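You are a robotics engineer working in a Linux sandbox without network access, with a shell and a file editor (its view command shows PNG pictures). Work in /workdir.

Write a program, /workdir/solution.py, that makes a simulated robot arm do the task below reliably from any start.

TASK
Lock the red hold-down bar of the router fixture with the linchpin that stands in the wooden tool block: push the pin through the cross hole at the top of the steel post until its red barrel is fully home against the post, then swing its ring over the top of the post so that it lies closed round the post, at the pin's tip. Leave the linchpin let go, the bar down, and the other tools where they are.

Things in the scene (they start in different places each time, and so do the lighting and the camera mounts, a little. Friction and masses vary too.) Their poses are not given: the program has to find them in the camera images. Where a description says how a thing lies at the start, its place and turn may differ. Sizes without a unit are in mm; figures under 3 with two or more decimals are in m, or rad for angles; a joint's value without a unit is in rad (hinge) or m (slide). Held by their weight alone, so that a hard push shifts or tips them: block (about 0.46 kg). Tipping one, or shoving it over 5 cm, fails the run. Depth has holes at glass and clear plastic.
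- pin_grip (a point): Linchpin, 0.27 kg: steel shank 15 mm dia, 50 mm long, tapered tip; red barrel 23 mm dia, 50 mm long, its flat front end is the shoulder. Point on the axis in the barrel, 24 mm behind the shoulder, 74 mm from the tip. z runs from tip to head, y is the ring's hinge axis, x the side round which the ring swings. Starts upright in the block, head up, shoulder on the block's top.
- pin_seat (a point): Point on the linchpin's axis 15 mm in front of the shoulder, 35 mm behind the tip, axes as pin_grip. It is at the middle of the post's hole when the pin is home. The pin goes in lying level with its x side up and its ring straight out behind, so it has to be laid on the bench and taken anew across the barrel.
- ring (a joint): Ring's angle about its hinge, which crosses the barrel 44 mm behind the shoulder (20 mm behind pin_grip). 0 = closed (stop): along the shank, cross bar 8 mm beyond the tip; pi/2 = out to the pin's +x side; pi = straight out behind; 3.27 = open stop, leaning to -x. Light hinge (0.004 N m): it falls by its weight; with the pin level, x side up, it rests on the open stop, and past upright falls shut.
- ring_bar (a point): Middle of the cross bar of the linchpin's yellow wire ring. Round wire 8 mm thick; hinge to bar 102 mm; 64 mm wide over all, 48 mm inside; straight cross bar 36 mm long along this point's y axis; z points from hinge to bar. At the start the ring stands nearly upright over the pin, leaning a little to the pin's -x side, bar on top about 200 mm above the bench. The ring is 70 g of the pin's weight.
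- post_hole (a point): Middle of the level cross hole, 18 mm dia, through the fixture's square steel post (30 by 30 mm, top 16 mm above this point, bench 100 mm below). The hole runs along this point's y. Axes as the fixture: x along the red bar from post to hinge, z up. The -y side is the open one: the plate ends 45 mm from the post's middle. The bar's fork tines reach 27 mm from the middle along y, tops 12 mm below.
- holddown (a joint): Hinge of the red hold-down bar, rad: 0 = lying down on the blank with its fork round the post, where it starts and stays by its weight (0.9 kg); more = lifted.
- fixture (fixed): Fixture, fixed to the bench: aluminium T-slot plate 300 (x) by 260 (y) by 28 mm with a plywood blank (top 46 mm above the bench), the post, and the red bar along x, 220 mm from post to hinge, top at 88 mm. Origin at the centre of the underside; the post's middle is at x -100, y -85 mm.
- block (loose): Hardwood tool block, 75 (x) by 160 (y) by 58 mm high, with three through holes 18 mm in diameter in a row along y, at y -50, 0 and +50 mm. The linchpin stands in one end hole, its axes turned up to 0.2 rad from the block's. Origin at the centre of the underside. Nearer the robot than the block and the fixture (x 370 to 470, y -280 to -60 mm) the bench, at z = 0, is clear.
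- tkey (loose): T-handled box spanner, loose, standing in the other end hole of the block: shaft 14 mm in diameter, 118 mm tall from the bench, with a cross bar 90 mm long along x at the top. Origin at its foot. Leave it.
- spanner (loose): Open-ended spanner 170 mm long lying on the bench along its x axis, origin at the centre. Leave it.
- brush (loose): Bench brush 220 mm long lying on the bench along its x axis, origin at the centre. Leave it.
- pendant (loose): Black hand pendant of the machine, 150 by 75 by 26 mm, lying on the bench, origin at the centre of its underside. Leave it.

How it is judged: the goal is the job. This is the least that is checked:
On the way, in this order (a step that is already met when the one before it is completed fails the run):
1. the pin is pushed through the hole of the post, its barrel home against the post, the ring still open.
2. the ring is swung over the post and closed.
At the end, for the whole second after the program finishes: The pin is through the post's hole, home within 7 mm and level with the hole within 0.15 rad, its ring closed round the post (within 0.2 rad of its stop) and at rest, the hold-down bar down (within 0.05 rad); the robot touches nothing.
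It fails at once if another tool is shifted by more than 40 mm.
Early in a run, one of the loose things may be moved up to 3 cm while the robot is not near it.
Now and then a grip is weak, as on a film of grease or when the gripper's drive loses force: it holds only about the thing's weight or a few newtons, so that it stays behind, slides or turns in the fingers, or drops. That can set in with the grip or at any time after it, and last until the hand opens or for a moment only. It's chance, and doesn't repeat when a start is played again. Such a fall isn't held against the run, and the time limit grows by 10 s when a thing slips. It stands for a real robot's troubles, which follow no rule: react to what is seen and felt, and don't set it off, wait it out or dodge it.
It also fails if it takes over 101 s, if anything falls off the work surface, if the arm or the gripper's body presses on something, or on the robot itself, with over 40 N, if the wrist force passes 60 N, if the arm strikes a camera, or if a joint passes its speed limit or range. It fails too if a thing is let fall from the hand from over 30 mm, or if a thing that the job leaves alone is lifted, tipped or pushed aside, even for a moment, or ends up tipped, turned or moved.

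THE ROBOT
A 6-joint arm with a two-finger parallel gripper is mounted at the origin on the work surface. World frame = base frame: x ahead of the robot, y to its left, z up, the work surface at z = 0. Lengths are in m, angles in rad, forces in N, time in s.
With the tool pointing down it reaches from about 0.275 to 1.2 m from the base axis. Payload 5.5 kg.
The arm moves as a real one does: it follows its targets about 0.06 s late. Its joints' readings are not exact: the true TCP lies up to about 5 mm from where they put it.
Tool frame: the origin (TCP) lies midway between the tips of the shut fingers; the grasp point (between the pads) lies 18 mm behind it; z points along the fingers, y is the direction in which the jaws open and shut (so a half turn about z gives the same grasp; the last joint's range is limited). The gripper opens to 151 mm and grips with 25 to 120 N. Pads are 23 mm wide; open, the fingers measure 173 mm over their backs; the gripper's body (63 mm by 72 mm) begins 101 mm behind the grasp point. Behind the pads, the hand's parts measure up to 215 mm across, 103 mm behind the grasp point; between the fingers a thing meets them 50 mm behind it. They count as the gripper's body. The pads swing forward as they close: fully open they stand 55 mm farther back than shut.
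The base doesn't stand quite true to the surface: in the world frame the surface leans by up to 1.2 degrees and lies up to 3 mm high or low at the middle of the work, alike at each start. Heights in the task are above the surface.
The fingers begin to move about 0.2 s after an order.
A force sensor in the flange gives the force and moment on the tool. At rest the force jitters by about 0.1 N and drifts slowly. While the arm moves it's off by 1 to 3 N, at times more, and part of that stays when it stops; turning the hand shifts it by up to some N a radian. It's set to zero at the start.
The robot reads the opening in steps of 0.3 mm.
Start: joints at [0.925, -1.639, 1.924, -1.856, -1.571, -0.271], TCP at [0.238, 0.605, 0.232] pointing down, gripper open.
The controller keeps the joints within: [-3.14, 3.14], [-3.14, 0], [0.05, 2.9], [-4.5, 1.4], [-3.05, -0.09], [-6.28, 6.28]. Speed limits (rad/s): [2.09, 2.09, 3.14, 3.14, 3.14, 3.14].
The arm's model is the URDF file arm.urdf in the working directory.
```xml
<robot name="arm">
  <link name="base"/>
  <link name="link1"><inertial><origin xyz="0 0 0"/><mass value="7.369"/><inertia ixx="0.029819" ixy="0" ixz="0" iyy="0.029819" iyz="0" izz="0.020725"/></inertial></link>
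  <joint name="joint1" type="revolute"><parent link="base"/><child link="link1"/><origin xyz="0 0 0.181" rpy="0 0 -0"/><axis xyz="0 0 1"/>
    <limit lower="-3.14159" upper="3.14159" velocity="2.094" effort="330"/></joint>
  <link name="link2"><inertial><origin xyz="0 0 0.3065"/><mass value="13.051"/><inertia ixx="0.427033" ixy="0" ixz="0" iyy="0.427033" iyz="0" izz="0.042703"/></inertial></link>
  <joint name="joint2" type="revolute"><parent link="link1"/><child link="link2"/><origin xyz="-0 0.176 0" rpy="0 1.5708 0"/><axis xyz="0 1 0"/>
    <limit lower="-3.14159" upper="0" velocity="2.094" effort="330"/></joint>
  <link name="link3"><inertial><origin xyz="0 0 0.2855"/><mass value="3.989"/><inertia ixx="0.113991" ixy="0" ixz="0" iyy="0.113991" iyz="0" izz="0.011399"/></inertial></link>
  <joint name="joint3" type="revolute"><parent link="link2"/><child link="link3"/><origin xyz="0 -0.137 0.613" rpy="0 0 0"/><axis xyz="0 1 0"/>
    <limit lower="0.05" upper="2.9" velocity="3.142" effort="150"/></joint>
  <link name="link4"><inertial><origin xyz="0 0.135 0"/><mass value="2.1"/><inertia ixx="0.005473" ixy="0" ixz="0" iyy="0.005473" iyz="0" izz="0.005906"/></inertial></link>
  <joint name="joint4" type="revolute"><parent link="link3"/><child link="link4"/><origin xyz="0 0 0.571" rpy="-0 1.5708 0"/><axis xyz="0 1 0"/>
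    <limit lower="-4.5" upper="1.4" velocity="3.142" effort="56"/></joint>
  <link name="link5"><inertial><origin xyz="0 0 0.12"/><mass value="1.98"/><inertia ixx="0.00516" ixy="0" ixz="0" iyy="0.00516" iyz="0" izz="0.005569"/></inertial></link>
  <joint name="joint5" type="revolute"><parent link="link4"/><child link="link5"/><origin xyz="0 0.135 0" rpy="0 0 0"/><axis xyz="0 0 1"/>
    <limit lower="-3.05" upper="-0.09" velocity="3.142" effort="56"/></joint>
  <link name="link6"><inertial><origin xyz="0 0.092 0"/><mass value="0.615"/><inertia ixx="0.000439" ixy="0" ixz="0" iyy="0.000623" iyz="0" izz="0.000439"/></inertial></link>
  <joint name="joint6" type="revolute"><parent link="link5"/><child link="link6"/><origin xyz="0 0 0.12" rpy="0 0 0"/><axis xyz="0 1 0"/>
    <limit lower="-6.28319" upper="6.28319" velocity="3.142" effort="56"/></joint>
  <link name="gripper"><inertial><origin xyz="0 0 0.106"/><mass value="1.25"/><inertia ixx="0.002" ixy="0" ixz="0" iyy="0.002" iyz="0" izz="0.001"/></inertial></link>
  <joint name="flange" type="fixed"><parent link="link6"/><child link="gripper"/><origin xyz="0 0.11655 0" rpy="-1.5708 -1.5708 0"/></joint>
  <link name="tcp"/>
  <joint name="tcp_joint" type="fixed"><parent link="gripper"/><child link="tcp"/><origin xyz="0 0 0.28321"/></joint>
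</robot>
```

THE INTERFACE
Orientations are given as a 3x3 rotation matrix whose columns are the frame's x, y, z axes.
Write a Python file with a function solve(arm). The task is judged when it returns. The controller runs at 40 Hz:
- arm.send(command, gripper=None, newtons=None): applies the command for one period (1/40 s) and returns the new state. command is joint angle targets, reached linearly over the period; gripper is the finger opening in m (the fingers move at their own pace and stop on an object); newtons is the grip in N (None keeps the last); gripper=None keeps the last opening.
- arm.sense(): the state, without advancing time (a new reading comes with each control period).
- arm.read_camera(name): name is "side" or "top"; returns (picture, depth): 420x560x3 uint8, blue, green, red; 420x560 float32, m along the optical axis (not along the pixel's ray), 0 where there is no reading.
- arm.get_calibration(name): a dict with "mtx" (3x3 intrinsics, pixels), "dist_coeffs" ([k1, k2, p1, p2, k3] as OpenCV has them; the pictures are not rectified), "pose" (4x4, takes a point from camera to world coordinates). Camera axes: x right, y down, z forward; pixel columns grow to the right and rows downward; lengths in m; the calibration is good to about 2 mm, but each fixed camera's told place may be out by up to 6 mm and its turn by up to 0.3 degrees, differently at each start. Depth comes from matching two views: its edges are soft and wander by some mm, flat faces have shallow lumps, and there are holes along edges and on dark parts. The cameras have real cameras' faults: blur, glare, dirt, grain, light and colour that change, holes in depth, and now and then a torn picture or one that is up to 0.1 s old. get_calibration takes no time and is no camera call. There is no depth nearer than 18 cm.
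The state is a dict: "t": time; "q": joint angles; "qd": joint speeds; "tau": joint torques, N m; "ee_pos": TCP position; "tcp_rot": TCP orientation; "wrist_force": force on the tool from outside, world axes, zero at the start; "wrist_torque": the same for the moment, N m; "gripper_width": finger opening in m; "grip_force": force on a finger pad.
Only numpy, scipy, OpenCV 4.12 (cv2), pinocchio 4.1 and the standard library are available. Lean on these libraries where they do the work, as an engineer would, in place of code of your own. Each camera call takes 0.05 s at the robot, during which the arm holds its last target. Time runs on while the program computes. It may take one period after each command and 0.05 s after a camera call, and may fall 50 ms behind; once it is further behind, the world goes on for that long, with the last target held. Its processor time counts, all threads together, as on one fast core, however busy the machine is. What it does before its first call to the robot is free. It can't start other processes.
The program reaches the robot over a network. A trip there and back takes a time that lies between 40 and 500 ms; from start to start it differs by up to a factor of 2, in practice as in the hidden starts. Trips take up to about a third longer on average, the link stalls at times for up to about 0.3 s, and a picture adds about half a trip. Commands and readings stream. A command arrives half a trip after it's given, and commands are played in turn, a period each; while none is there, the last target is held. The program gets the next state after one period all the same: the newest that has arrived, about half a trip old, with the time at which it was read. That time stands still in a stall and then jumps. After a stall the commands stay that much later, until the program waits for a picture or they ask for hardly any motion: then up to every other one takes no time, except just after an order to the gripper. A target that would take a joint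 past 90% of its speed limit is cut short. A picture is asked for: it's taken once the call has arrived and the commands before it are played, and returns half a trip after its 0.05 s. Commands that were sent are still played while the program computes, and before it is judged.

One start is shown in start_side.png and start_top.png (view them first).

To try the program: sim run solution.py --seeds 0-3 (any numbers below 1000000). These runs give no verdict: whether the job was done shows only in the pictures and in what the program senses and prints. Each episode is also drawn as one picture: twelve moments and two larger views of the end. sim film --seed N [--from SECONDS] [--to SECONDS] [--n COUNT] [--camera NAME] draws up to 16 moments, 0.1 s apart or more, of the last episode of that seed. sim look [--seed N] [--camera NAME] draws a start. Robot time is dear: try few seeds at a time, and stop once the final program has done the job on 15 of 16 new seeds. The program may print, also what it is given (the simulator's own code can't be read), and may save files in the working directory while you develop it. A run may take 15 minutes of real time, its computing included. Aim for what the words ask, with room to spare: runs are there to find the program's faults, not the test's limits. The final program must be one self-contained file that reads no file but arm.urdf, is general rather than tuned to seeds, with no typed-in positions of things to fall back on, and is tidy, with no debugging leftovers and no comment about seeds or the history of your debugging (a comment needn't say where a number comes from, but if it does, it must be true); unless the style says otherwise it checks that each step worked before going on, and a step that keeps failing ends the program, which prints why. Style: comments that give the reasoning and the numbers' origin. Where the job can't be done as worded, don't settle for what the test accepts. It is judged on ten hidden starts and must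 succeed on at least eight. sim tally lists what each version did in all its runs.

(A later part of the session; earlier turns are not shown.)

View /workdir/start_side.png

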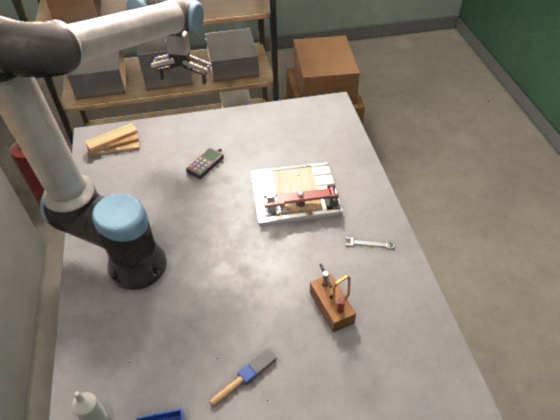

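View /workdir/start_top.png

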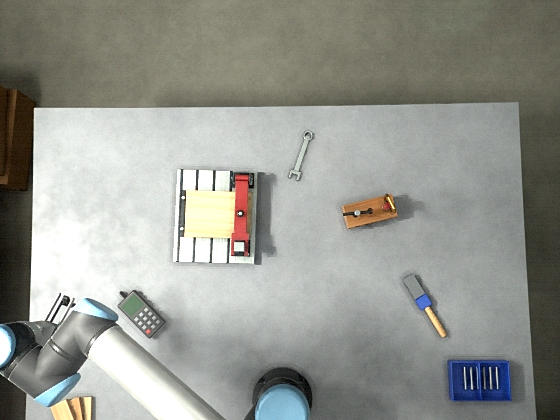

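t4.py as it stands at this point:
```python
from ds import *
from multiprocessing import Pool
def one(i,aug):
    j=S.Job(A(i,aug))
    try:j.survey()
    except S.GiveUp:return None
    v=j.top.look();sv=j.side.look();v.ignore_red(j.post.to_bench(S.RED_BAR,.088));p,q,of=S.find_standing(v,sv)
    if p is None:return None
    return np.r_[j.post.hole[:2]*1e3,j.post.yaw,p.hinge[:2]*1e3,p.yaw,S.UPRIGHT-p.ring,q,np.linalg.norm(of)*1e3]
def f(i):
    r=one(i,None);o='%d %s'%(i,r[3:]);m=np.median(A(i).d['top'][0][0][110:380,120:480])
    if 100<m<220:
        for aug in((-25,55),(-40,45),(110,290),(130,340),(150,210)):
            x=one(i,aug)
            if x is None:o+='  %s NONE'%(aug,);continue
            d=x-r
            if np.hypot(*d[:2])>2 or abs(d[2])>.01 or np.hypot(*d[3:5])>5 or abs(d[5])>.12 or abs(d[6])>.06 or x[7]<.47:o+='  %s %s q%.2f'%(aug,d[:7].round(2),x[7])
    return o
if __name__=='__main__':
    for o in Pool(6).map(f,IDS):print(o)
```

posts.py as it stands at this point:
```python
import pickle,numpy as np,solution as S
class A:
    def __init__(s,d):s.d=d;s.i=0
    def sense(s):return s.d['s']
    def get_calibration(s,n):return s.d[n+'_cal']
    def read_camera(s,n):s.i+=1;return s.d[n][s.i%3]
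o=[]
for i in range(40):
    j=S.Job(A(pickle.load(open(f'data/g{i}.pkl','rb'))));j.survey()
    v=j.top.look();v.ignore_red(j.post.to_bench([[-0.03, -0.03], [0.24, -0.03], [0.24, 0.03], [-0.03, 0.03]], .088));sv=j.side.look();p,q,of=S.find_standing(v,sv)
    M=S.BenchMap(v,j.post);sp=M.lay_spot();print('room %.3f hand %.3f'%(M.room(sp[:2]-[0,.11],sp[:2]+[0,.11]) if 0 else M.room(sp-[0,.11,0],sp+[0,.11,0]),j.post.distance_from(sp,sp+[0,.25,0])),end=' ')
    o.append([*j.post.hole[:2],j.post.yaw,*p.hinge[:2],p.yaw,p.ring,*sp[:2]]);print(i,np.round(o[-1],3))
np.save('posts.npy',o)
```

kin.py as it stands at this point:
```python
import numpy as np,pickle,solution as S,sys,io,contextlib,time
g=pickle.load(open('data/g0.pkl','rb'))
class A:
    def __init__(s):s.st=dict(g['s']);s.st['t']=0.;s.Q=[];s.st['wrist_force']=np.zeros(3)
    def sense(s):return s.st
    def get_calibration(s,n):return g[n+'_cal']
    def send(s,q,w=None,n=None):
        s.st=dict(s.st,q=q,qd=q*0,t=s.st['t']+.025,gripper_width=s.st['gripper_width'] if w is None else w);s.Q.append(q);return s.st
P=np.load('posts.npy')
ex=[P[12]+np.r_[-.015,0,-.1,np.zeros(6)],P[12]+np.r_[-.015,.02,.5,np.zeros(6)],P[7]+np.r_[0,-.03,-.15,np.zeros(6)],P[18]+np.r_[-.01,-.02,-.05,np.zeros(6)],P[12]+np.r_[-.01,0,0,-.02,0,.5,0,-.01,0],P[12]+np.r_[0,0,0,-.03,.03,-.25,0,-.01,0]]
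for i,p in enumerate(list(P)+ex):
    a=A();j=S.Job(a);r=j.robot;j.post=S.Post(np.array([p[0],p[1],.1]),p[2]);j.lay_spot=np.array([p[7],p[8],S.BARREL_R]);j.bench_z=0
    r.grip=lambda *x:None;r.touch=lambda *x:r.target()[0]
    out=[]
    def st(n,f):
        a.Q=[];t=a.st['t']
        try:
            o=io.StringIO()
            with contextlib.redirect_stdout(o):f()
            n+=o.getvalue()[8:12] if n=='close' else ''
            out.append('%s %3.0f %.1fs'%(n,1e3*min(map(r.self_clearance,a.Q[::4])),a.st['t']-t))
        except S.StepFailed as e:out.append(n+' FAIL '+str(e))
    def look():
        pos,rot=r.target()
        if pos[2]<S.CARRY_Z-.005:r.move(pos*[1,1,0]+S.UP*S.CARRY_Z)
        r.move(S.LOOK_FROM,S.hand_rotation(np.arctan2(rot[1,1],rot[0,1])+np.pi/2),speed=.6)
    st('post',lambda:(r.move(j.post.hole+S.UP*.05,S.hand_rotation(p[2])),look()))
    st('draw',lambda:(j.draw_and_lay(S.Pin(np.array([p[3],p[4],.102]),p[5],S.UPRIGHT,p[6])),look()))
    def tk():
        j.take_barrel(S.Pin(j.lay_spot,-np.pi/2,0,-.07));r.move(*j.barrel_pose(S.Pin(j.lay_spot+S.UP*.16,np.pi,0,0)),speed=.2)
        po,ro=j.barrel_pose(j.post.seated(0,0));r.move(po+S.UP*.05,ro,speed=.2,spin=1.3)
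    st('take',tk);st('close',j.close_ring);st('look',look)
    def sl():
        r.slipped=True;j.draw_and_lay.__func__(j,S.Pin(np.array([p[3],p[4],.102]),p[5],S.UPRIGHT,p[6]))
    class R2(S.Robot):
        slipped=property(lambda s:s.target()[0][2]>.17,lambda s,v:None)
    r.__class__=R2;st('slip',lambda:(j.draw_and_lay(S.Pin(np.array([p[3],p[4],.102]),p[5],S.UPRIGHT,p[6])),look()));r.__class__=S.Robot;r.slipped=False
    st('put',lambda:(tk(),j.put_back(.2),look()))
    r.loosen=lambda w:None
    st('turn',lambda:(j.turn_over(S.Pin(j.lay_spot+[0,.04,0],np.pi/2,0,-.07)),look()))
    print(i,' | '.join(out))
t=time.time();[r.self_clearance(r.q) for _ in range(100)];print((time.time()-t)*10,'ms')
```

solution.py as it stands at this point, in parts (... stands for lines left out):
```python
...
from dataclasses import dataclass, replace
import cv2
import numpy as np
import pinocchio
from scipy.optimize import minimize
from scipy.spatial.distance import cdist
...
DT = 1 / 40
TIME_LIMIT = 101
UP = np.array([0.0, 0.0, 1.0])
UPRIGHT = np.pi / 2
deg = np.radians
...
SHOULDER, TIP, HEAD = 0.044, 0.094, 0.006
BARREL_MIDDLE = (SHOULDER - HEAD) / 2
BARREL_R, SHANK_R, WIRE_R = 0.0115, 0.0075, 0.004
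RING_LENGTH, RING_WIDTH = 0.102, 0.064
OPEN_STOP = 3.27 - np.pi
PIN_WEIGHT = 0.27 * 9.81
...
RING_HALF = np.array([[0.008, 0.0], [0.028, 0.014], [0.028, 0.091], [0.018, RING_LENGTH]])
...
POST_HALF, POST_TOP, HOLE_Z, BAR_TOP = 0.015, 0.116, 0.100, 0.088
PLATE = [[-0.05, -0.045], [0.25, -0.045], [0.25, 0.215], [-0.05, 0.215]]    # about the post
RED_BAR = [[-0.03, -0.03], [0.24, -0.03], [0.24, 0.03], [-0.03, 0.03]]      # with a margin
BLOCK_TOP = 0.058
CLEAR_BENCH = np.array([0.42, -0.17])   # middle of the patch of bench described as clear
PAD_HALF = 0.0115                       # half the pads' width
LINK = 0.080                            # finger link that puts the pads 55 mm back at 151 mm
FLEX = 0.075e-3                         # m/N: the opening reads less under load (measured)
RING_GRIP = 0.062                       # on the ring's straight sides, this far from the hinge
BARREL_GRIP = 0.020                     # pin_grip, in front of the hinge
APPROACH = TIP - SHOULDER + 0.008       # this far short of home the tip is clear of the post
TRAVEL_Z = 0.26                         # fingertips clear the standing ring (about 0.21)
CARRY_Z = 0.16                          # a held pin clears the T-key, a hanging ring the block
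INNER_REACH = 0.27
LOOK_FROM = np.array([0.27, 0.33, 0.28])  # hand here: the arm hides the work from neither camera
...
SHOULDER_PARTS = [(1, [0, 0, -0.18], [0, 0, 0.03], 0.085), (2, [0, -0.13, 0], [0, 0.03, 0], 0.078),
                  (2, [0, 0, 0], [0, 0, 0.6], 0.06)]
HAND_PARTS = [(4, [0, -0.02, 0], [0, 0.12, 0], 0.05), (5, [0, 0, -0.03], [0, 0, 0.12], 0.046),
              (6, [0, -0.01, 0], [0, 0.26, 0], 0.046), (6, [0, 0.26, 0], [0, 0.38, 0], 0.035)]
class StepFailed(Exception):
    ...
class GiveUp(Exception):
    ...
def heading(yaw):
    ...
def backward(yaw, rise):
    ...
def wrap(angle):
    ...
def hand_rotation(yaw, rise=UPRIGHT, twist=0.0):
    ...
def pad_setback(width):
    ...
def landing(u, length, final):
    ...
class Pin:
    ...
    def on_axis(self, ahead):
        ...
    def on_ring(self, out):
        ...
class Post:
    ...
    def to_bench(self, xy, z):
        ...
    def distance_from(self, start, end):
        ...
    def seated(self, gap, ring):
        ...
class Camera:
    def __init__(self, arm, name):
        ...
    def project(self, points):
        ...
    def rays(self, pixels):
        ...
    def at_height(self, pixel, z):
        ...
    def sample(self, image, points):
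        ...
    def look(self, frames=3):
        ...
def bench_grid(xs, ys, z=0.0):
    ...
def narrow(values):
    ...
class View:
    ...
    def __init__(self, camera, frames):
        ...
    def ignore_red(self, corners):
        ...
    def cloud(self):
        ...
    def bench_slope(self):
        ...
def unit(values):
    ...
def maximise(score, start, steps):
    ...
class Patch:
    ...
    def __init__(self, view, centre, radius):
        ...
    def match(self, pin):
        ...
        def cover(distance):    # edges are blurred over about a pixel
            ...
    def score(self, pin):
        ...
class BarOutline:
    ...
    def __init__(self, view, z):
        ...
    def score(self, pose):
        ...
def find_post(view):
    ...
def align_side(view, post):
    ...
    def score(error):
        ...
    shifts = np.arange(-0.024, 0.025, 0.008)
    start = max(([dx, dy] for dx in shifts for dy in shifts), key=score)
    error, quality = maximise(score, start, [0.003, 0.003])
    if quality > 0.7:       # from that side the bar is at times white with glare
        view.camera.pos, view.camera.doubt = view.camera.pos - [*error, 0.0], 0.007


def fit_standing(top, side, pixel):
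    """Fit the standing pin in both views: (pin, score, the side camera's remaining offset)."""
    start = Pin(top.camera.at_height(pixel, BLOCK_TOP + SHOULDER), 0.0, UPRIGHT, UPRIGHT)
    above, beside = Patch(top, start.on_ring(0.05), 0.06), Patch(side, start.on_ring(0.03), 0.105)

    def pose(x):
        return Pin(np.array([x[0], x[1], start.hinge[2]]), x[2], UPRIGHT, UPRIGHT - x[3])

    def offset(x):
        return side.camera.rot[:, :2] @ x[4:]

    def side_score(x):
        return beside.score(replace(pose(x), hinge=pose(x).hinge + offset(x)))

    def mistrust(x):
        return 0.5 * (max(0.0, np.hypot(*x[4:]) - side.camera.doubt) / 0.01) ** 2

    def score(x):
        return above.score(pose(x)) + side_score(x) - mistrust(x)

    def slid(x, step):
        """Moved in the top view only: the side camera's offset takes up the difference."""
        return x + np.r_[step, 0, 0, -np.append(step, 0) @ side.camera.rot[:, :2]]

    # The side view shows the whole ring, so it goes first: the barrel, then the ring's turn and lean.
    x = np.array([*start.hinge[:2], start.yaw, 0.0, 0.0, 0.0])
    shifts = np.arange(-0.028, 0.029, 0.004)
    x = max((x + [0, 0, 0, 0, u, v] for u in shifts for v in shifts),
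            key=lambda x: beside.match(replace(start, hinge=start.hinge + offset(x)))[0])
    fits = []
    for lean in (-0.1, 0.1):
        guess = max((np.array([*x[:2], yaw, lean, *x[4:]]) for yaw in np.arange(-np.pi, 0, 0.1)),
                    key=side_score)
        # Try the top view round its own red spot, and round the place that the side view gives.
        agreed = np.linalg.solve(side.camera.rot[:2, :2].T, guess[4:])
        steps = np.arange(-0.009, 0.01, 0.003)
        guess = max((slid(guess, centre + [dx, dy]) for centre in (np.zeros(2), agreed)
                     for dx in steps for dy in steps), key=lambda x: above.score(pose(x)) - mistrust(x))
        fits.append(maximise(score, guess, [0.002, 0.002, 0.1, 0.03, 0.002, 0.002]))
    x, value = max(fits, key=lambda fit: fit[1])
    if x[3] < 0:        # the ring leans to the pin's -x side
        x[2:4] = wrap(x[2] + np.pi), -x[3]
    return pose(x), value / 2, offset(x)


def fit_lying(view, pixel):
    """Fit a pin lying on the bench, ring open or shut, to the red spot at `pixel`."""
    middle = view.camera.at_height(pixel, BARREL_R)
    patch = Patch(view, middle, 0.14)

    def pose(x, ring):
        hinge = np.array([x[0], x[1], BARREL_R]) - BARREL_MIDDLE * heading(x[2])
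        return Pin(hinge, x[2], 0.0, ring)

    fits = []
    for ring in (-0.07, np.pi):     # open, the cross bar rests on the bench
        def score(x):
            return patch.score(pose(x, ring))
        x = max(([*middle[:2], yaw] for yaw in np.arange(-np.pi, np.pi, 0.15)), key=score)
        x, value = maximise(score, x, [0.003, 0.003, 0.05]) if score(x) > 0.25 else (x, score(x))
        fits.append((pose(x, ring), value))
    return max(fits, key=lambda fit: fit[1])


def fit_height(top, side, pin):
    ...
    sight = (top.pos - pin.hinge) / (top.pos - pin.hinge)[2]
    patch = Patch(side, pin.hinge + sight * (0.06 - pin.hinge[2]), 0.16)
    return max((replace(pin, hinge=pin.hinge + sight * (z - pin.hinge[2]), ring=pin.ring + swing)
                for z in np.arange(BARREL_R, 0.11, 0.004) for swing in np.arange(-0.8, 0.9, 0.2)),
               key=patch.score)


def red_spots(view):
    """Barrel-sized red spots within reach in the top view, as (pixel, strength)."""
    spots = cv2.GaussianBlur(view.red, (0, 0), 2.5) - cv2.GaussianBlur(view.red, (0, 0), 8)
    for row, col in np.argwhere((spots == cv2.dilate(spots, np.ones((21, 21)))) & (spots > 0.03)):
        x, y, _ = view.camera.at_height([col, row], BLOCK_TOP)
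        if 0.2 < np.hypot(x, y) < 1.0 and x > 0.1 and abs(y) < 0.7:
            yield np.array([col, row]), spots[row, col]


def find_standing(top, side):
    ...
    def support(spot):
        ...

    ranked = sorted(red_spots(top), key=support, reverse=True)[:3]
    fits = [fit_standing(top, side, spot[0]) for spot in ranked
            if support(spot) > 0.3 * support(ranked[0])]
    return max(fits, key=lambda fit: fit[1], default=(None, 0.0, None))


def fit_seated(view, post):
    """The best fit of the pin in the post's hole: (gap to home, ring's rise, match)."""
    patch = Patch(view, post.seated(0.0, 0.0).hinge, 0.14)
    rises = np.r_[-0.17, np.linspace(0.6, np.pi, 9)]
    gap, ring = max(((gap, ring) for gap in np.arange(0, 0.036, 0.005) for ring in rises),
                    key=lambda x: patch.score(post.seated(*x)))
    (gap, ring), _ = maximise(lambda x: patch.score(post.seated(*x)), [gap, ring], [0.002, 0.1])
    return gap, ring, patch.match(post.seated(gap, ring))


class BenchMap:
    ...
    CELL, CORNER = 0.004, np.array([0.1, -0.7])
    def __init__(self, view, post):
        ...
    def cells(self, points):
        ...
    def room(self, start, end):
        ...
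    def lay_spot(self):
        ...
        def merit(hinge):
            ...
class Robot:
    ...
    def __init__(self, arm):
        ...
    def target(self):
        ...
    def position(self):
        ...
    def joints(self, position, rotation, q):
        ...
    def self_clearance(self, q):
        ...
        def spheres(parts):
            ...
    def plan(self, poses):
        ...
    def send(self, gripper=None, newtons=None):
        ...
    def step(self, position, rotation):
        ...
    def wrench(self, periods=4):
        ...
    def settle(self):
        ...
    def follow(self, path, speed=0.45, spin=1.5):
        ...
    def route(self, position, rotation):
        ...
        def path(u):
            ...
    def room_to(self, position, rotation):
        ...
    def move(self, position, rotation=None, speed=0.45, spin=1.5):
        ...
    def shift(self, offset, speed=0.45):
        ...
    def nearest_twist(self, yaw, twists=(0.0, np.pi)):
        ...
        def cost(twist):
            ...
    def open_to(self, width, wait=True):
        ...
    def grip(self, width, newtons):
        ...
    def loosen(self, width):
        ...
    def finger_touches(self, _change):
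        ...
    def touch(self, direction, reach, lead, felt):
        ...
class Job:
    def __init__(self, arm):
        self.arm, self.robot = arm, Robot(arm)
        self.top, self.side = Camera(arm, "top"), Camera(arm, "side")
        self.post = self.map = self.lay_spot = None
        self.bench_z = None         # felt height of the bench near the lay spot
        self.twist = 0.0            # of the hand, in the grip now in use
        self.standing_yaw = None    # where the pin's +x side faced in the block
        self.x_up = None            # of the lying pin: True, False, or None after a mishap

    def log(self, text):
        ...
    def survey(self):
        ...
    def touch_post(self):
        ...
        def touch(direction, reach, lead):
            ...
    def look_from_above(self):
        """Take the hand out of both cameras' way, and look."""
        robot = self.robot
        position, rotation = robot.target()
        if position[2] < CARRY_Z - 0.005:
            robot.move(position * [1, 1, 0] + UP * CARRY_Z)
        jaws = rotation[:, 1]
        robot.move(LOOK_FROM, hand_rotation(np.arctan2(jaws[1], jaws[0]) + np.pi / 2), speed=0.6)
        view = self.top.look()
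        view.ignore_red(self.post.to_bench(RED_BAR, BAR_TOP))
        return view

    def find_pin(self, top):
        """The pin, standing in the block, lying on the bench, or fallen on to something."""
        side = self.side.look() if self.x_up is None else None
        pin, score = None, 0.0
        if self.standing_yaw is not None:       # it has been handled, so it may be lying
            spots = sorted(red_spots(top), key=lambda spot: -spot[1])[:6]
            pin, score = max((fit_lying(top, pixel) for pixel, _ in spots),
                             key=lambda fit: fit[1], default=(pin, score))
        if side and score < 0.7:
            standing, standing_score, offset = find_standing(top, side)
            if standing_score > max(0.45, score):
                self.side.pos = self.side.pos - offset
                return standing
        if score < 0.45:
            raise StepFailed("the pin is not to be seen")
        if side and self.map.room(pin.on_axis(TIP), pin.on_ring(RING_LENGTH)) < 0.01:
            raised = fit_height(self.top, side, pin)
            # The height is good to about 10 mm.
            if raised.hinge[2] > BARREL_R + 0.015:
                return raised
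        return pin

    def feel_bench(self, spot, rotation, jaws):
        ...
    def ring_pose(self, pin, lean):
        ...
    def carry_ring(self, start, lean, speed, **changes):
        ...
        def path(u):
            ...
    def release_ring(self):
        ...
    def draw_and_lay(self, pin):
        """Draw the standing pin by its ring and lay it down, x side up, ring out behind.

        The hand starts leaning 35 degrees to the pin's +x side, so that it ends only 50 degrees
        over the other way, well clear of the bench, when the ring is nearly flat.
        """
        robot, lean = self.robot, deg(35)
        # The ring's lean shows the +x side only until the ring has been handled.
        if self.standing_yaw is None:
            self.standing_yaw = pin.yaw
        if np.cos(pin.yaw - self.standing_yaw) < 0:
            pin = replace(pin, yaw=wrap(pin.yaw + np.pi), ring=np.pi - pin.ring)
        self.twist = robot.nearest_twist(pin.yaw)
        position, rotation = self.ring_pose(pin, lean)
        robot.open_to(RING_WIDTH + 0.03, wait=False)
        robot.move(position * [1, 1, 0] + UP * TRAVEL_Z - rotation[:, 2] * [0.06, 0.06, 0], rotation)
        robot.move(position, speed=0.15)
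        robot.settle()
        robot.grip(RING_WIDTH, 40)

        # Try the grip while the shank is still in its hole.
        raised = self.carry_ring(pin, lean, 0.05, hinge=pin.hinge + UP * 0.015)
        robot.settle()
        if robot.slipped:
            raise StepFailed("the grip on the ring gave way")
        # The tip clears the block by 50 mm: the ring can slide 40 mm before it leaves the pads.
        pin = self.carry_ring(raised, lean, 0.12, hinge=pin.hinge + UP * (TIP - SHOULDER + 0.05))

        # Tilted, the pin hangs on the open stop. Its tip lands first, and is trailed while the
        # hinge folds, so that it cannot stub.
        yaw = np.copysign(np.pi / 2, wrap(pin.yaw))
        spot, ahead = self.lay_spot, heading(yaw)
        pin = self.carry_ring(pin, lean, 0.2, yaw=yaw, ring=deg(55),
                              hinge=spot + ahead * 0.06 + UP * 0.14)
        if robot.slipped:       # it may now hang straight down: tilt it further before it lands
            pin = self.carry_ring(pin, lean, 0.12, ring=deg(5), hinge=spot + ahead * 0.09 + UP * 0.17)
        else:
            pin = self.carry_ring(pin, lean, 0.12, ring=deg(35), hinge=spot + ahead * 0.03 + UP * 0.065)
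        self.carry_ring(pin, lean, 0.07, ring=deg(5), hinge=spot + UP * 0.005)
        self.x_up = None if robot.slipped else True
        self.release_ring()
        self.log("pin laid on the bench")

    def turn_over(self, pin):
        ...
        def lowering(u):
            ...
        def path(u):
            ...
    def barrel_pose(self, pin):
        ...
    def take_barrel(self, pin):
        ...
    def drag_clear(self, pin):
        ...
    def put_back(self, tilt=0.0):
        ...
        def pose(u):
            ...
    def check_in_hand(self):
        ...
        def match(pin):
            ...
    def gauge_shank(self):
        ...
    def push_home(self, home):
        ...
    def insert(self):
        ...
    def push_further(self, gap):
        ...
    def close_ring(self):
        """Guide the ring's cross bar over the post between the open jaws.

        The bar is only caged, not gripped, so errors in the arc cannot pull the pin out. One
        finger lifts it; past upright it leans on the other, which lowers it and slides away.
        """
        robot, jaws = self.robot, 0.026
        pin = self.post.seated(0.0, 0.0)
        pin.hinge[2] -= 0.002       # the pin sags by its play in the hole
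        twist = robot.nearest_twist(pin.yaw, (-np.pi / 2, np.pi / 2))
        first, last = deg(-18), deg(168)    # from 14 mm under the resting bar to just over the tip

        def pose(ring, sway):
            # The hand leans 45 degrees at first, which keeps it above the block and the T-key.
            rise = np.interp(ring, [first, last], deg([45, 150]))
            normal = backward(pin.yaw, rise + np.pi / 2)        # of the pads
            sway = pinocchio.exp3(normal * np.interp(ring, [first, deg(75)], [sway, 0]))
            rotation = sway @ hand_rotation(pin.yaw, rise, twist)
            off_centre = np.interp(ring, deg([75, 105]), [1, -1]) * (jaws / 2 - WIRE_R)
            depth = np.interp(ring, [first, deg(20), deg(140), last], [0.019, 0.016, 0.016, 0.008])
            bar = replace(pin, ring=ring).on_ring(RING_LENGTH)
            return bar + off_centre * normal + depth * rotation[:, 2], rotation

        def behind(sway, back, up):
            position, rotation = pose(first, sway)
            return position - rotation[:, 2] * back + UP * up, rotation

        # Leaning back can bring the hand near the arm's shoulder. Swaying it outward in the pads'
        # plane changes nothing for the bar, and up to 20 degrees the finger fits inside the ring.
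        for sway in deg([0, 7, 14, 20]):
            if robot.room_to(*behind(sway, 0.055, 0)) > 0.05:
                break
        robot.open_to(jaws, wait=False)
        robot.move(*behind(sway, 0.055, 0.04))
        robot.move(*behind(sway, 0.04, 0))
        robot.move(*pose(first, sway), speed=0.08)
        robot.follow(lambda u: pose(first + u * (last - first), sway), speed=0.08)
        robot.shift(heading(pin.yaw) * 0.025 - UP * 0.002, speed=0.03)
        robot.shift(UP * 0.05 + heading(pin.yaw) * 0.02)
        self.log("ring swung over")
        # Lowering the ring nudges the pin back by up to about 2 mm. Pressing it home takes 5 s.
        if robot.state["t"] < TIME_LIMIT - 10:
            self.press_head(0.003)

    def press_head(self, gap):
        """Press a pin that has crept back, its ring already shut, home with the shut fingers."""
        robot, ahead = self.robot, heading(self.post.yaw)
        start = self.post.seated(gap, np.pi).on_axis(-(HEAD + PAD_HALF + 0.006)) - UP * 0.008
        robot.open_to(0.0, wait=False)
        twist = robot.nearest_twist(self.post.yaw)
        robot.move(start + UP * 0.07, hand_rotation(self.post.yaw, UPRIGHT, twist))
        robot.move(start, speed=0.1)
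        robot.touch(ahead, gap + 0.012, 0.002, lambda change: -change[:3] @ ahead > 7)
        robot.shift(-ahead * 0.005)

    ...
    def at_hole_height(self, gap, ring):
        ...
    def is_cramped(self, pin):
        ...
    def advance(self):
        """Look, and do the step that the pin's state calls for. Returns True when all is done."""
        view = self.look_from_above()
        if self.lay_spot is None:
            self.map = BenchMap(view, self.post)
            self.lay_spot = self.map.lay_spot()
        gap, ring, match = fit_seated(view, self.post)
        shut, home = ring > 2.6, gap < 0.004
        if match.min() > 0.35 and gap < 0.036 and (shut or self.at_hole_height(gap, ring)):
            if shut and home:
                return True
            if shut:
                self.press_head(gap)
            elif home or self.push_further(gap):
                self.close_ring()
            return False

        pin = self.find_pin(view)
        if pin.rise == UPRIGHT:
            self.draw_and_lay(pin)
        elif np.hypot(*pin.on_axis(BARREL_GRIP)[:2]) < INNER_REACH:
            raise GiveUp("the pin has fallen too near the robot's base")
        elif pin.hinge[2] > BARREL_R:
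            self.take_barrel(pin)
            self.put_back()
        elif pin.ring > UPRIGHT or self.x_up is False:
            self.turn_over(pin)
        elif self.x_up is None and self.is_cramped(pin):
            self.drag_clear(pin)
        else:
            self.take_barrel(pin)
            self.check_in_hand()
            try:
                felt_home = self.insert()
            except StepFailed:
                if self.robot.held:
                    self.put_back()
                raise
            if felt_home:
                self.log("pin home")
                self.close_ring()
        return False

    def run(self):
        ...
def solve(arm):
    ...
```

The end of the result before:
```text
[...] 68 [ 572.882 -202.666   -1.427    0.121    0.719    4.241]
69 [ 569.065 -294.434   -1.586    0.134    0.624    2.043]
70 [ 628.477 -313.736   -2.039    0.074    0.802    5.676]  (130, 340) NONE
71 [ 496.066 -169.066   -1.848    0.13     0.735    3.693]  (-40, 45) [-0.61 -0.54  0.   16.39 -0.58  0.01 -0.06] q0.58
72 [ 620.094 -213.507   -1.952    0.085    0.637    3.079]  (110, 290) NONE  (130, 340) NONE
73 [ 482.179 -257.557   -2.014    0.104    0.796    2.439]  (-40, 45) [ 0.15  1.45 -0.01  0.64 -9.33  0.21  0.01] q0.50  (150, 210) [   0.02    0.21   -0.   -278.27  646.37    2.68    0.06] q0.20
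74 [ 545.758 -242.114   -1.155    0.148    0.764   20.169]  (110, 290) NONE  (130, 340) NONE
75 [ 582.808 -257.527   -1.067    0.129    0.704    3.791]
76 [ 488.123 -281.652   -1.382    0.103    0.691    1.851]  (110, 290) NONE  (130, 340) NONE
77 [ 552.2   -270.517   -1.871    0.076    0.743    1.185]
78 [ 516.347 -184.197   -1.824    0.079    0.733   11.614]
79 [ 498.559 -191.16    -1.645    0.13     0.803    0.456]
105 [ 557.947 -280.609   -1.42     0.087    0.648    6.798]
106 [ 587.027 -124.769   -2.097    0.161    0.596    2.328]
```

```bash
cd /workdir && python3 - <<'E'
s=open('solution.py').read()
def rep(a,b):
    global s
    assert s.count(a)==1,a
    s=s.replace(a,b)
rep('''def fit_standing(top, side, pixel):
    """Fit the standing pin in both views: (pin, score, the side camera's remaining offset)."""
    start = Pin(top.camera.at_height(pixel, BLOCK_TOP + SHOULDER), 0.0, UPRIGHT, UPRIGHT)
''','''def fit_standing(top, side, near):
    """Fit the standing pin in both views: (pin, score, the side camera's remaining offset)."""
    start = Pin(np.array([near[0], near[1], BLOCK_TOP + SHOULDER]), 0.0, UPRIGHT, UPRIGHT)
''')
rep("Try the top view round its own red spot, and round","Try the top view round the start, and round")
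a=s.index("def red_spots(view):");b=s.index("def fit_seated(")
s=s[:a]+'''def red_spots(view, z):
    """Barrel-sized red spots within reach, as points at height `z`, the strongest first."""
    spots = cv2.GaussianBlur(view.red, (0, 0), 2.5) - cv2.GaussianBlur(view.red, (0, 0), 8)
    peaks = np.argwhere((spots == cv2.dilate(spots, np.ones((21, 21)))) & (spots > 0.015))
    points = [view.camera.at_height([col, row], z) for row, col in sorted(peaks, key=lambda p: -spots[tuple(p)])]
    return [p for p in points if 0.2 < np.hypot(*p[:2]) < 1.0 and p[0] > 0.1 and abs(p[1]) < 0.7]


def find_standing(top, side):
    """Fit the standing pin to the red spots of both views: glare can hide the barrel in either."""
    hinge_z = BLOCK_TOP + SHOULDER
    spots = red_spots(top, hinge_z)[:4] + red_spots(side, hinge_z - BARREL_MIDDLE)[:4]

    def ring_above(spot):
        pin = Pin(np.array([spot[0], spot[1], hinge_z]), 0.0, UPRIGHT, UPRIGHT)
        patch = Patch(side, pin.on_ring(0.03), 0.105)
        return max(patch.score(replace(pin, yaw=yaw, hinge=pin.hinge + [dx, 0, 0]))
                   for yaw in np.arange(0, np.pi, np.pi / 6) for dx in (-0.008, 0, 0.008))

    fits = [fit_standing(top, side, spot) for spot in sorted(spots, key=ring_above, reverse=True)[:2]]
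    return max(fits, key=lambda fit: fit[1], default=(None, 0.0, None))


'''+s[b:]
rep('''def fit_lying(view, pixel):
    """Fit a pin lying on the bench, ring open or shut, to the red spot at `pixel`."""
    middle = view.camera.at_height(pixel, BARREL_R)
''','''def fit_lying(view, middle):
    """Fit a pin lying on the bench, ring open or shut, to the red spot at `middle`."""
''')
rep('''            spots = sorted(red_spots(top), key=lambda spot: -spot[1])[:6]
            pin, score = max((fit_lying(top, pixel) for pixel, _ in spots),
''','''            pin, score = max((fit_lying(top, spot) for spot in red_spots(top, BARREL_R)[:6]),
''')
rep('''        view = self.top.look()
        view.ignore_red(self.post.to_bench(RED_BAR, BAR_TOP))
        return view
''','''        return self.look_for_pin(self.top)

    def look_for_pin(self, camera):
        view = camera.look()
        view.ignore_red(self.post.to_bench(RED_BAR, BAR_TOP))
        return view
''')
rep("side = self.side.look() if self.x_up is None else None","side = self.look_for_pin(self.side) if self.x_up is None else None")
open('solution.py','w').write(s)
E
sed -i 's/v=j.top.look();sv=j.side.look();v.ignore_red(j.post.to_bench(S.RED_BAR,.088));/v=j.look_for_pin(j.top);sv=j.look_for_pin(j.side);/; s/Pool(6)/Pool(4)/' t4.py; OMP_NUM_THREADS=1 OPENBLAS_NUM_THREADS=1 python3 t4.py
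```

```text
0 [601.755 -88.409  -1.599   0.081   0.71    3.688]
1 [ 460.38  -298.229   -1.608    0.097    0.766    5.163]  (-40, 45) [ 0.26 -0.11  0.    1.4  -0.45 -0.18 -0.01] q0.57  (130, 340) [-3.17 -0.86 -0.   -1.78 -0.83  0.06 -0.02] q0.68
2 [ 631.421 -175.143   -2.102    0.108    0.688    5.993]
3 [ 511.283 -190.102   -1.862    0.125    0.805    4.645]
4 [ 509.161 -268.821   -1.866    0.131    0.736    4.04 ]  (110, 290) [  0.09  -0.2   -0.    -5.69 -13.53   0.06  -0.05] q0.56
5 [ 566.042 -293.59    -2.091    0.096    0.772    3.591]  (130, 340) NONE
6 [ 617.264 -200.823   -1.557    0.095    0.752    5.793]
7 [ 474.1   -209.652   -1.376    0.145    0.728    4.335]  (130, 340) [  1.9    0.    -0.01   0.4  -15.15   0.07  -0.07] q0.64
8 [ 578.723 -320.414   -1.723    0.117    0.791    3.636]
9 [502.446 -71.456  -1.439   0.109   0.614   4.385]
10 [ 547.479 -415.54    -1.331    0.147    0.768    1.922]
11 [ 528.964 -372.598   -1.735    0.083    0.623    7.331]
12 [ 451.883 -209.488   -1.878    0.125    0.721    5.395]  (-40, 45) [-0.21 -1.66  0.01  2.28  1.99  0.01 -0.03] q0.63  (130, 340) [-3.25  1.93 -0.01 -1.57 -0.6   0.01  0.04] q0.54
13 [ 508.792 -385.558   -1.858    0.097    0.717    2.637]
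14 [ 527.125 -226.075   -1.571    0.144    0.776    1.813]
15 [ 527.367 -368.369   -1.548    0.129    0.757    6.01 ]  (-25, 55) [-0.12 -0.29  0.    0.97  9.2   0.03 -0.07] q0.64  (-40, 45) [-0.4  -0.12  0.    1.84  6.78 -0.   -0.04] q0.63  (130, 340) NONE
16 [ 491.911 -239.326   -1.18     0.081    0.724    3.231]  (-40, 45) [-0.01 -0.74  0.01  7.23  1.44 -0.02  0.03] q0.62  (110, 290) [-0.12  0.13 -0.01 -0.28 -0.03 -0.02 -0.  ] q0.70  (130, 340) [ 0.15  1.01 -0.03  0.14 -3.58 -0.11 -0.06] q0.61
17 [ 507.688 -273.218   -1.416    0.096    0.759    1.488]
18 [ 549.921 -328.111   -1.394    0.138    0.751    3.05 ]
19 [ 575.491 -205.509   -1.557    0.081    0.756    4.803]  (110, 290) [ 0.59  0.24 -0.02 -2.31 -0.03 -0.3  -0.03] q0.56  (130, 340) NONE
20 [ 502.038 -244.067   -1.234    0.08     0.822    5.053]
21 [ 622.234 -163.325   -1.826    0.08     0.703    5.971]
22 [ 582.686 -381.52    -1.485    0.073    0.789    1.118]  (110, 290) [ 2.07 -0.24  0.    1.87 -7.61  0.04  0.05] q0.74  (130, 340) [ 3.5   0.25  0.    2.69 -6.75  0.03  0.04] q0.73  (150, 210) [-0.93  0.04 -0.    1.9  -6.26 -0.    0.06] q0.76
23 [ 506.202 -294.133   -1.848    0.143    0.779    1.09 ]  (110, 290) NONE  (130, 340) NONE
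24 [ 534.717 -124.794   -1.905    0.082    0.71     3.775]
25 [ 480.471 -220.569   -1.175    0.138    0.762    4.42 ]  (130, 340) [-1.94 -1.21 -0.   -1.08 -0.87  0.01  0.04] q0.59
26 [ 513.41  -273.992   -1.907    0.14     0.767    8.158]  (130, 340) [  0.04  -0.37  -0.    -7.15 -13.07   0.09  -0.04] q0.67
27 [ 500.671 -213.879   -1.941    0.071    0.826    5.512]  (110, 290) [ 0.57 -0.07 -0.01 -3.48 -1.62  3.28 -0.01] q0.63  (130, 340) NONE
28 [ 545.36  -403.271   -1.059    0.135    0.731    7.665]
29 [ 498.244 -231.097   -1.618    0.082    0.8      7.011]  (110, 290) [ 0.97  0.19 -0.   -0.06 -5.25  0.05  0.02] q0.60  (130, 340) NONE
30 [ 578.756 -247.577   -1.834    0.122    0.681    3.183]  (-25, 55) [-0.08  0.23 -0.   -4.91 -0.73  0.17  0.02] q0.54
31 [ 497.675 -222.71    -1.599    0.082    0.72    18.911]  (130, 340) [ 0.28 -0.42 -0.   -5.85 -4.42 -0.1  -0.06] q0.58
32 [ 536.58  -142.452   -1.409    0.087    0.767    2.961]
33 [ 548.764 -315.645   -1.701    0.089    0.702    3.372]  (-40, 45) [-0.81 -0.16  0.    2.13 12.5   3.14 -0.08] q0.54  (110, 290) [ 0.93 -0.41 -0.   -3.32 15.09  3.13 -0.01] q0.53  (130, 340) NONE
34 [ 525.103 -230.68    -1.169    0.084    0.811    4.07 ]
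35 [ 514.44  -340.105   -1.338    0.131    0.751    7.018]
36 [ 573.295 -341.745   -1.268    0.136    0.731    5.634]
37 [ 487.433 -129.327   -1.9      0.103    0.72     2.978]
38 [ 526.397 -326.999   -1.709    0.101    0.744    0.888]  (-40, 45) [-0.46  0.26  0.   -1.72  0.62 -0.17  0.  ] q0.56
39 [ 602.664 -131.205   -1.805    0.1      0.687    7.219]  (130, 340) NONE
40 [ 559.076 -251.897   -1.873    0.133    0.776    6.521]
41 [ 577.709 -266.03    -1.328    0.096    0.695    5.919]  (130, 340) [-1.96 -1.45 -0.01 -3.41 -0.91  0.01 -0.01] q0.64
42 [ 525.955 -197.143   -1.174    0.086    0.723    2.919]  (130, 340) [-3.02 -0.8  -0.01 -0.58 -1.14 -0.02  0.  ] q0.51
43 [ 591.311 -212.047   -1.639    0.128    0.742    6.593]  (-40, 45) [-0.15  0.09 -0.   -1.37  0.47  0.13  0.01] q0.56  (130, 340) NONE
44 [ 573.002 -238.934   -1.736    0.133    0.756    4.868]
45 [ 574.455 -417.633   -1.361    0.163    0.765    0.681]  (-40, 45) [-1.05 -0.16  0.   -6.56 -2.01 -0.    0.03] q0.64
46 [ 554.173 -324.329   -1.317    0.135    0.778    3.169]
47 [ 522.634 -280.893   -1.153    0.136    0.69     2.59 ]
48 [ 554.463 -104.227   -1.783    0.097    0.676    3.199]  (-25, 55) [-0.01  0.05 -0.   -5.03  4.06  0.03  0.01] q0.60  (-40, 45) [ 0.01  0.    0.   -3.35  2.85  0.13  0.11] q0.60
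49 [ 543.937 -274.888   -1.12     0.098    0.774    7.526]  (130, 340) [-1.42 -0.31 -0.01 -2.04 -1.42  0.06 -0.01] q0.69
50 [ 493.689 -284.136   -1.582    0.142    0.698    4.947]
51 [ 588.624 -385.405   -1.254    0.128    0.766    2.365]  (-25, 55) [ 0.14  0.18 -0.   -5.99  6.39  0.   -0.05] q0.61  (-40, 45) [ 0.1   0.16 -0.    5.42  6.99 -0.01 -0.02] q0.54  (130, 340) NONE
52 [ 570.513 -318.664   -1.953    0.087    0.702    5.974]  (130, 340) [ 0.71 -0.76 -0.    0.11 -3.82  0.22 -0.01] q0.50
53 [ 550.282 -307.061   -1.494    0.14     0.732    5.648]
54 [ 500.325 -230.345   -1.811    0.135    0.654    7.235]
55 [ 505.89  -130.024   -1.145    0.104    0.791    4.246]  (130, 340) [ 0.33 -0.81 -0.01 -4.4  -2.47 -0.08 -0.01] q0.60
56 [ 529.735 -161.162   -1.727    0.104    0.559    6.435]
57 [ 579.245 -307.98    -1.394    0.112    0.713    3.284]
58 [ 615.513 -132.95    -1.925    0.121    0.671    7.145]  (-25, 55) [ 0.3  -0.94  0.01  0.13  0.    0.21  0.01] q0.52  (-40, 45) [ 0.42 -1.21  0.01  1.66  8.9   0.03 -0.08] q0.55  (110, 290) [-0.22  0.54 -0.02 -3.75 -2.07 -0.04  0.1 ] q0.57  (130, 340) NONE  (150, 210) [ 0.11 -0.39  0.    2.11  7.57 -0.02 -0.06] q0.63
59 [ 542.123 -222.247   -1.105    0.095    0.777    4.733]  (110, 290) NONE  (130, 340) NONE
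60 [ 569.536 -382.793   -1.4      0.139    0.652    7.655]
61 [ 550.445 -266.218   -1.153    0.151    0.621    1.353]
62 [ 524.017 -186.089   -1.446    0.081    0.764    2.466]  (130, 340) [ 1.29 -0.16 -0.   -2.91  3.31 -0.05 -0.07] q0.57
63 [ 498.459 -141.643   -1.754    0.075    0.778    5.317]
64 [ 557.622 -341.864   -1.45     0.151    0.77     0.522]  (-25, 55) [ 0.1  -0.43  0.   -5.33 -0.92 -0.03  0.02] q0.63
65 [ 649.779 -218.042   -2.183    0.07     0.66     6.4  ]
66 [ 586.19  -269.876   -1.611    0.101    0.699   10.612]
67 [ 564.137 -297.107   -1.873    0.102    0.77     4.95 ]
68 [ 573.08  -202.445   -1.431    0.119    0.726    4.443]
69 [ 568.953 -294.42    -1.587    0.133    0.628    2.002]
70 [ 628.477 -313.736   -2.039    0.074    0.802    5.676]  (130, 340) NONE
71 [ 496.066 -169.066   -1.848    0.13     0.735    3.693]  (-40, 45) [-0.61 -0.54  0.   -5.22  4.3   0.01 -0.05] q0.54
72 [ 620.187 -213.655   -1.949    0.085    0.645    3.129]  (110, 290) NONE  (130, 340) NONE
73 [ 482.179 -257.557   -2.014    0.104    0.796    2.439]  (-40, 45) [  0.15   1.45  -0.01  -2.49 -10.35   0.03   0.  ] q0.48
74 [ 545.734 -242.096   -1.157    0.148    0.772   20.236]  (110, 290) NONE  (130, 340) NONE
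75 [ 582.808 -257.745   -1.06     0.13     0.707    3.563]
76 [ 488.112 -281.68    -1.382    0.102    0.691    1.934]  (110, 290) NONE  (130, 340) NONE
77 [ 552.218 -270.499   -1.872    0.076    0.743    1.171]
78 [ 516.347 -184.197   -1.824    0.079    0.733   11.614]
79 [ 498.689 -191.158   -1.644    0.13     0.806    0.509]  (-25, 55) [-0.3   0.19  0.   -5.07  0.25  0.08 -0.02] q0.67
105 [ 557.947 -280.609   -1.42     0.087    0.648    6.798]
106 [ 587.49  -123.38    -2.048    0.145    0.599    2.307]
```

```bash
cd /workdir && python3 - <<'E'
s=open('solution.py').read()
def rep(a,b):
    global s
    assert s.count(a)==1,a
    s=s.replace(a,b)
a=s.index("        robot.open_to(RING_WIDTH + 0.03, wait=False)\n");b=s.index("        # Tilted, the pin hangs on the open stop.")
s=s[:a]+'''        above = position * [1, 1, 0] + UP * TRAVEL_Z - rotation[:, 2] * [0.06, 0.06, 0]
        robot.open_to(RING_WIDTH + 0.03, wait=False)
        robot.move(above, rotation)
        try:
            robot.move(position, speed=0.15)
            robot.settle()
            robot.grip(RING_WIDTH, 40)
            # Try the grip while the shank is still in its hole.
            pin = self.carry_ring(pin, lean, 0.05, hinge=pin.hinge + UP * 0.015)
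            robot.settle()
            if robot.slipped:
                raise StepFailed("the grip on the ring gave way")
            # The tip clears the block by 50 mm: the ring can slide 40 mm before it leaves the pads.
            pin = self.carry_ring(pin, lean, 0.12, hinge=pin.hinge + UP * (TIP - SHOULDER + 0.05))
        except StepFailed:
            # Leave wide open, the way the hand came: a finger in the ring would drag the block.
            robot.open_to(RING_WIDTH + 0.03)
            robot.move(above, speed=0.15)
            raise

'''+s[b:]
rep('''        """Press a pin that has crept back, its ring already shut, home with the shut fingers."""''',
'''        """Press a pin that has crept back home with the shut fingers, and feel whether it is there."""''')
rep('''        robot.touch(ahead, gap + 0.012, 0.002, lambda change: -change[:3] @ ahead > 7)
''','''        contact = robot.touch(ahead, gap + 0.012, 0.002, lambda change: -change[:3] @ ahead > 7)
        self.head_felt = contact is not None and abs((contact - start) @ ahead - gap - 0.006) < 0.002
''')
rep('''        robot, jaws = self.robot, 0.026
''','''        robot, jaws = self.robot, 0.026
        self.head_felt = False
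''')
rep('''        self.x_up = None            # of the lying pin: True, False, or None after a mishap
''','''        self.x_up = None            # of the lying pin: True, False, or None after a mishap
        self.head_felt = False      # the pin's head was felt where it is when the pin is home
''')
rep('''        shut, home = ring > 2.6, gap < 0.004
        if match.min() > 0.35 and gap < 0.036 and (shut or self.at_hole_height(gap, ring)):
''','''        shut, home = ring > 2.6, self.head_felt or gap < 0.004
        seen = match.min() > 0.35 and gap < 0.036
        if self.head_felt or seen and (shut or self.at_hole_height(gap, ring)):
''')
open('solution.py','w').write(s)
s=open('posts.py').read()
s=s.replace("for i in range(40):","for i in list(range(80))+[105,106]:").replace("sv=j.side.look()","sv=j.look_for_pin(j.side)")
open('posts.py','w').write(s)
E
python3 posts.py | awk '$2<0.1 || $4<0.085'; sed -i "s/getvalue()\[8:12\]/getvalue()[0:0]/" kin.py; python3 kin.py | python3 -c "
import sys,re
for l in sys.stdin:
    if 'FAIL' in l or any(int(x)<45 for x in re.findall(r'(?:draw|take|close|slip|put) +(-?\d+) ',l)):print(l,end='')"
```

```text
room 0.092 hand 0.121 1 [ 0.416  0.135  1.892  0.46  -0.298 -1.608  1.474  0.3   -0.15 ]
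room 0.087 hand 0.094 25 [ 0.404  0.093  1.484  0.48  -0.221 -1.175  1.433  0.32  -0.2  ]
room 0.067 hand 0.055 30 [ 0.444  0.04   1.644  0.579 -0.248 -1.834  1.449  0.39  -0.22 ]
room 0.083 hand 0.090 38 [ 0.418  0.099  1.668  0.526 -0.327 -1.709  1.47   0.36  -0.22 ]
room 0.099 hand 0.161 60 [ 0.461 -0.023  1.917  0.57  -0.383 -1.4    1.432  0.3   -0.16 ]
room 0.095 hand 0.144 67 [ 0.444  0.02   1.435  0.564 -0.297 -1.873  1.469  0.3   -0.16 ]
82 post 280 2.0s | draw  56 9.6s | take 134 8.7s | close  19 12.9s | look 205 1.2s | slip  57 11.3s | put  88 17.0s | turn  67 17.9s
```

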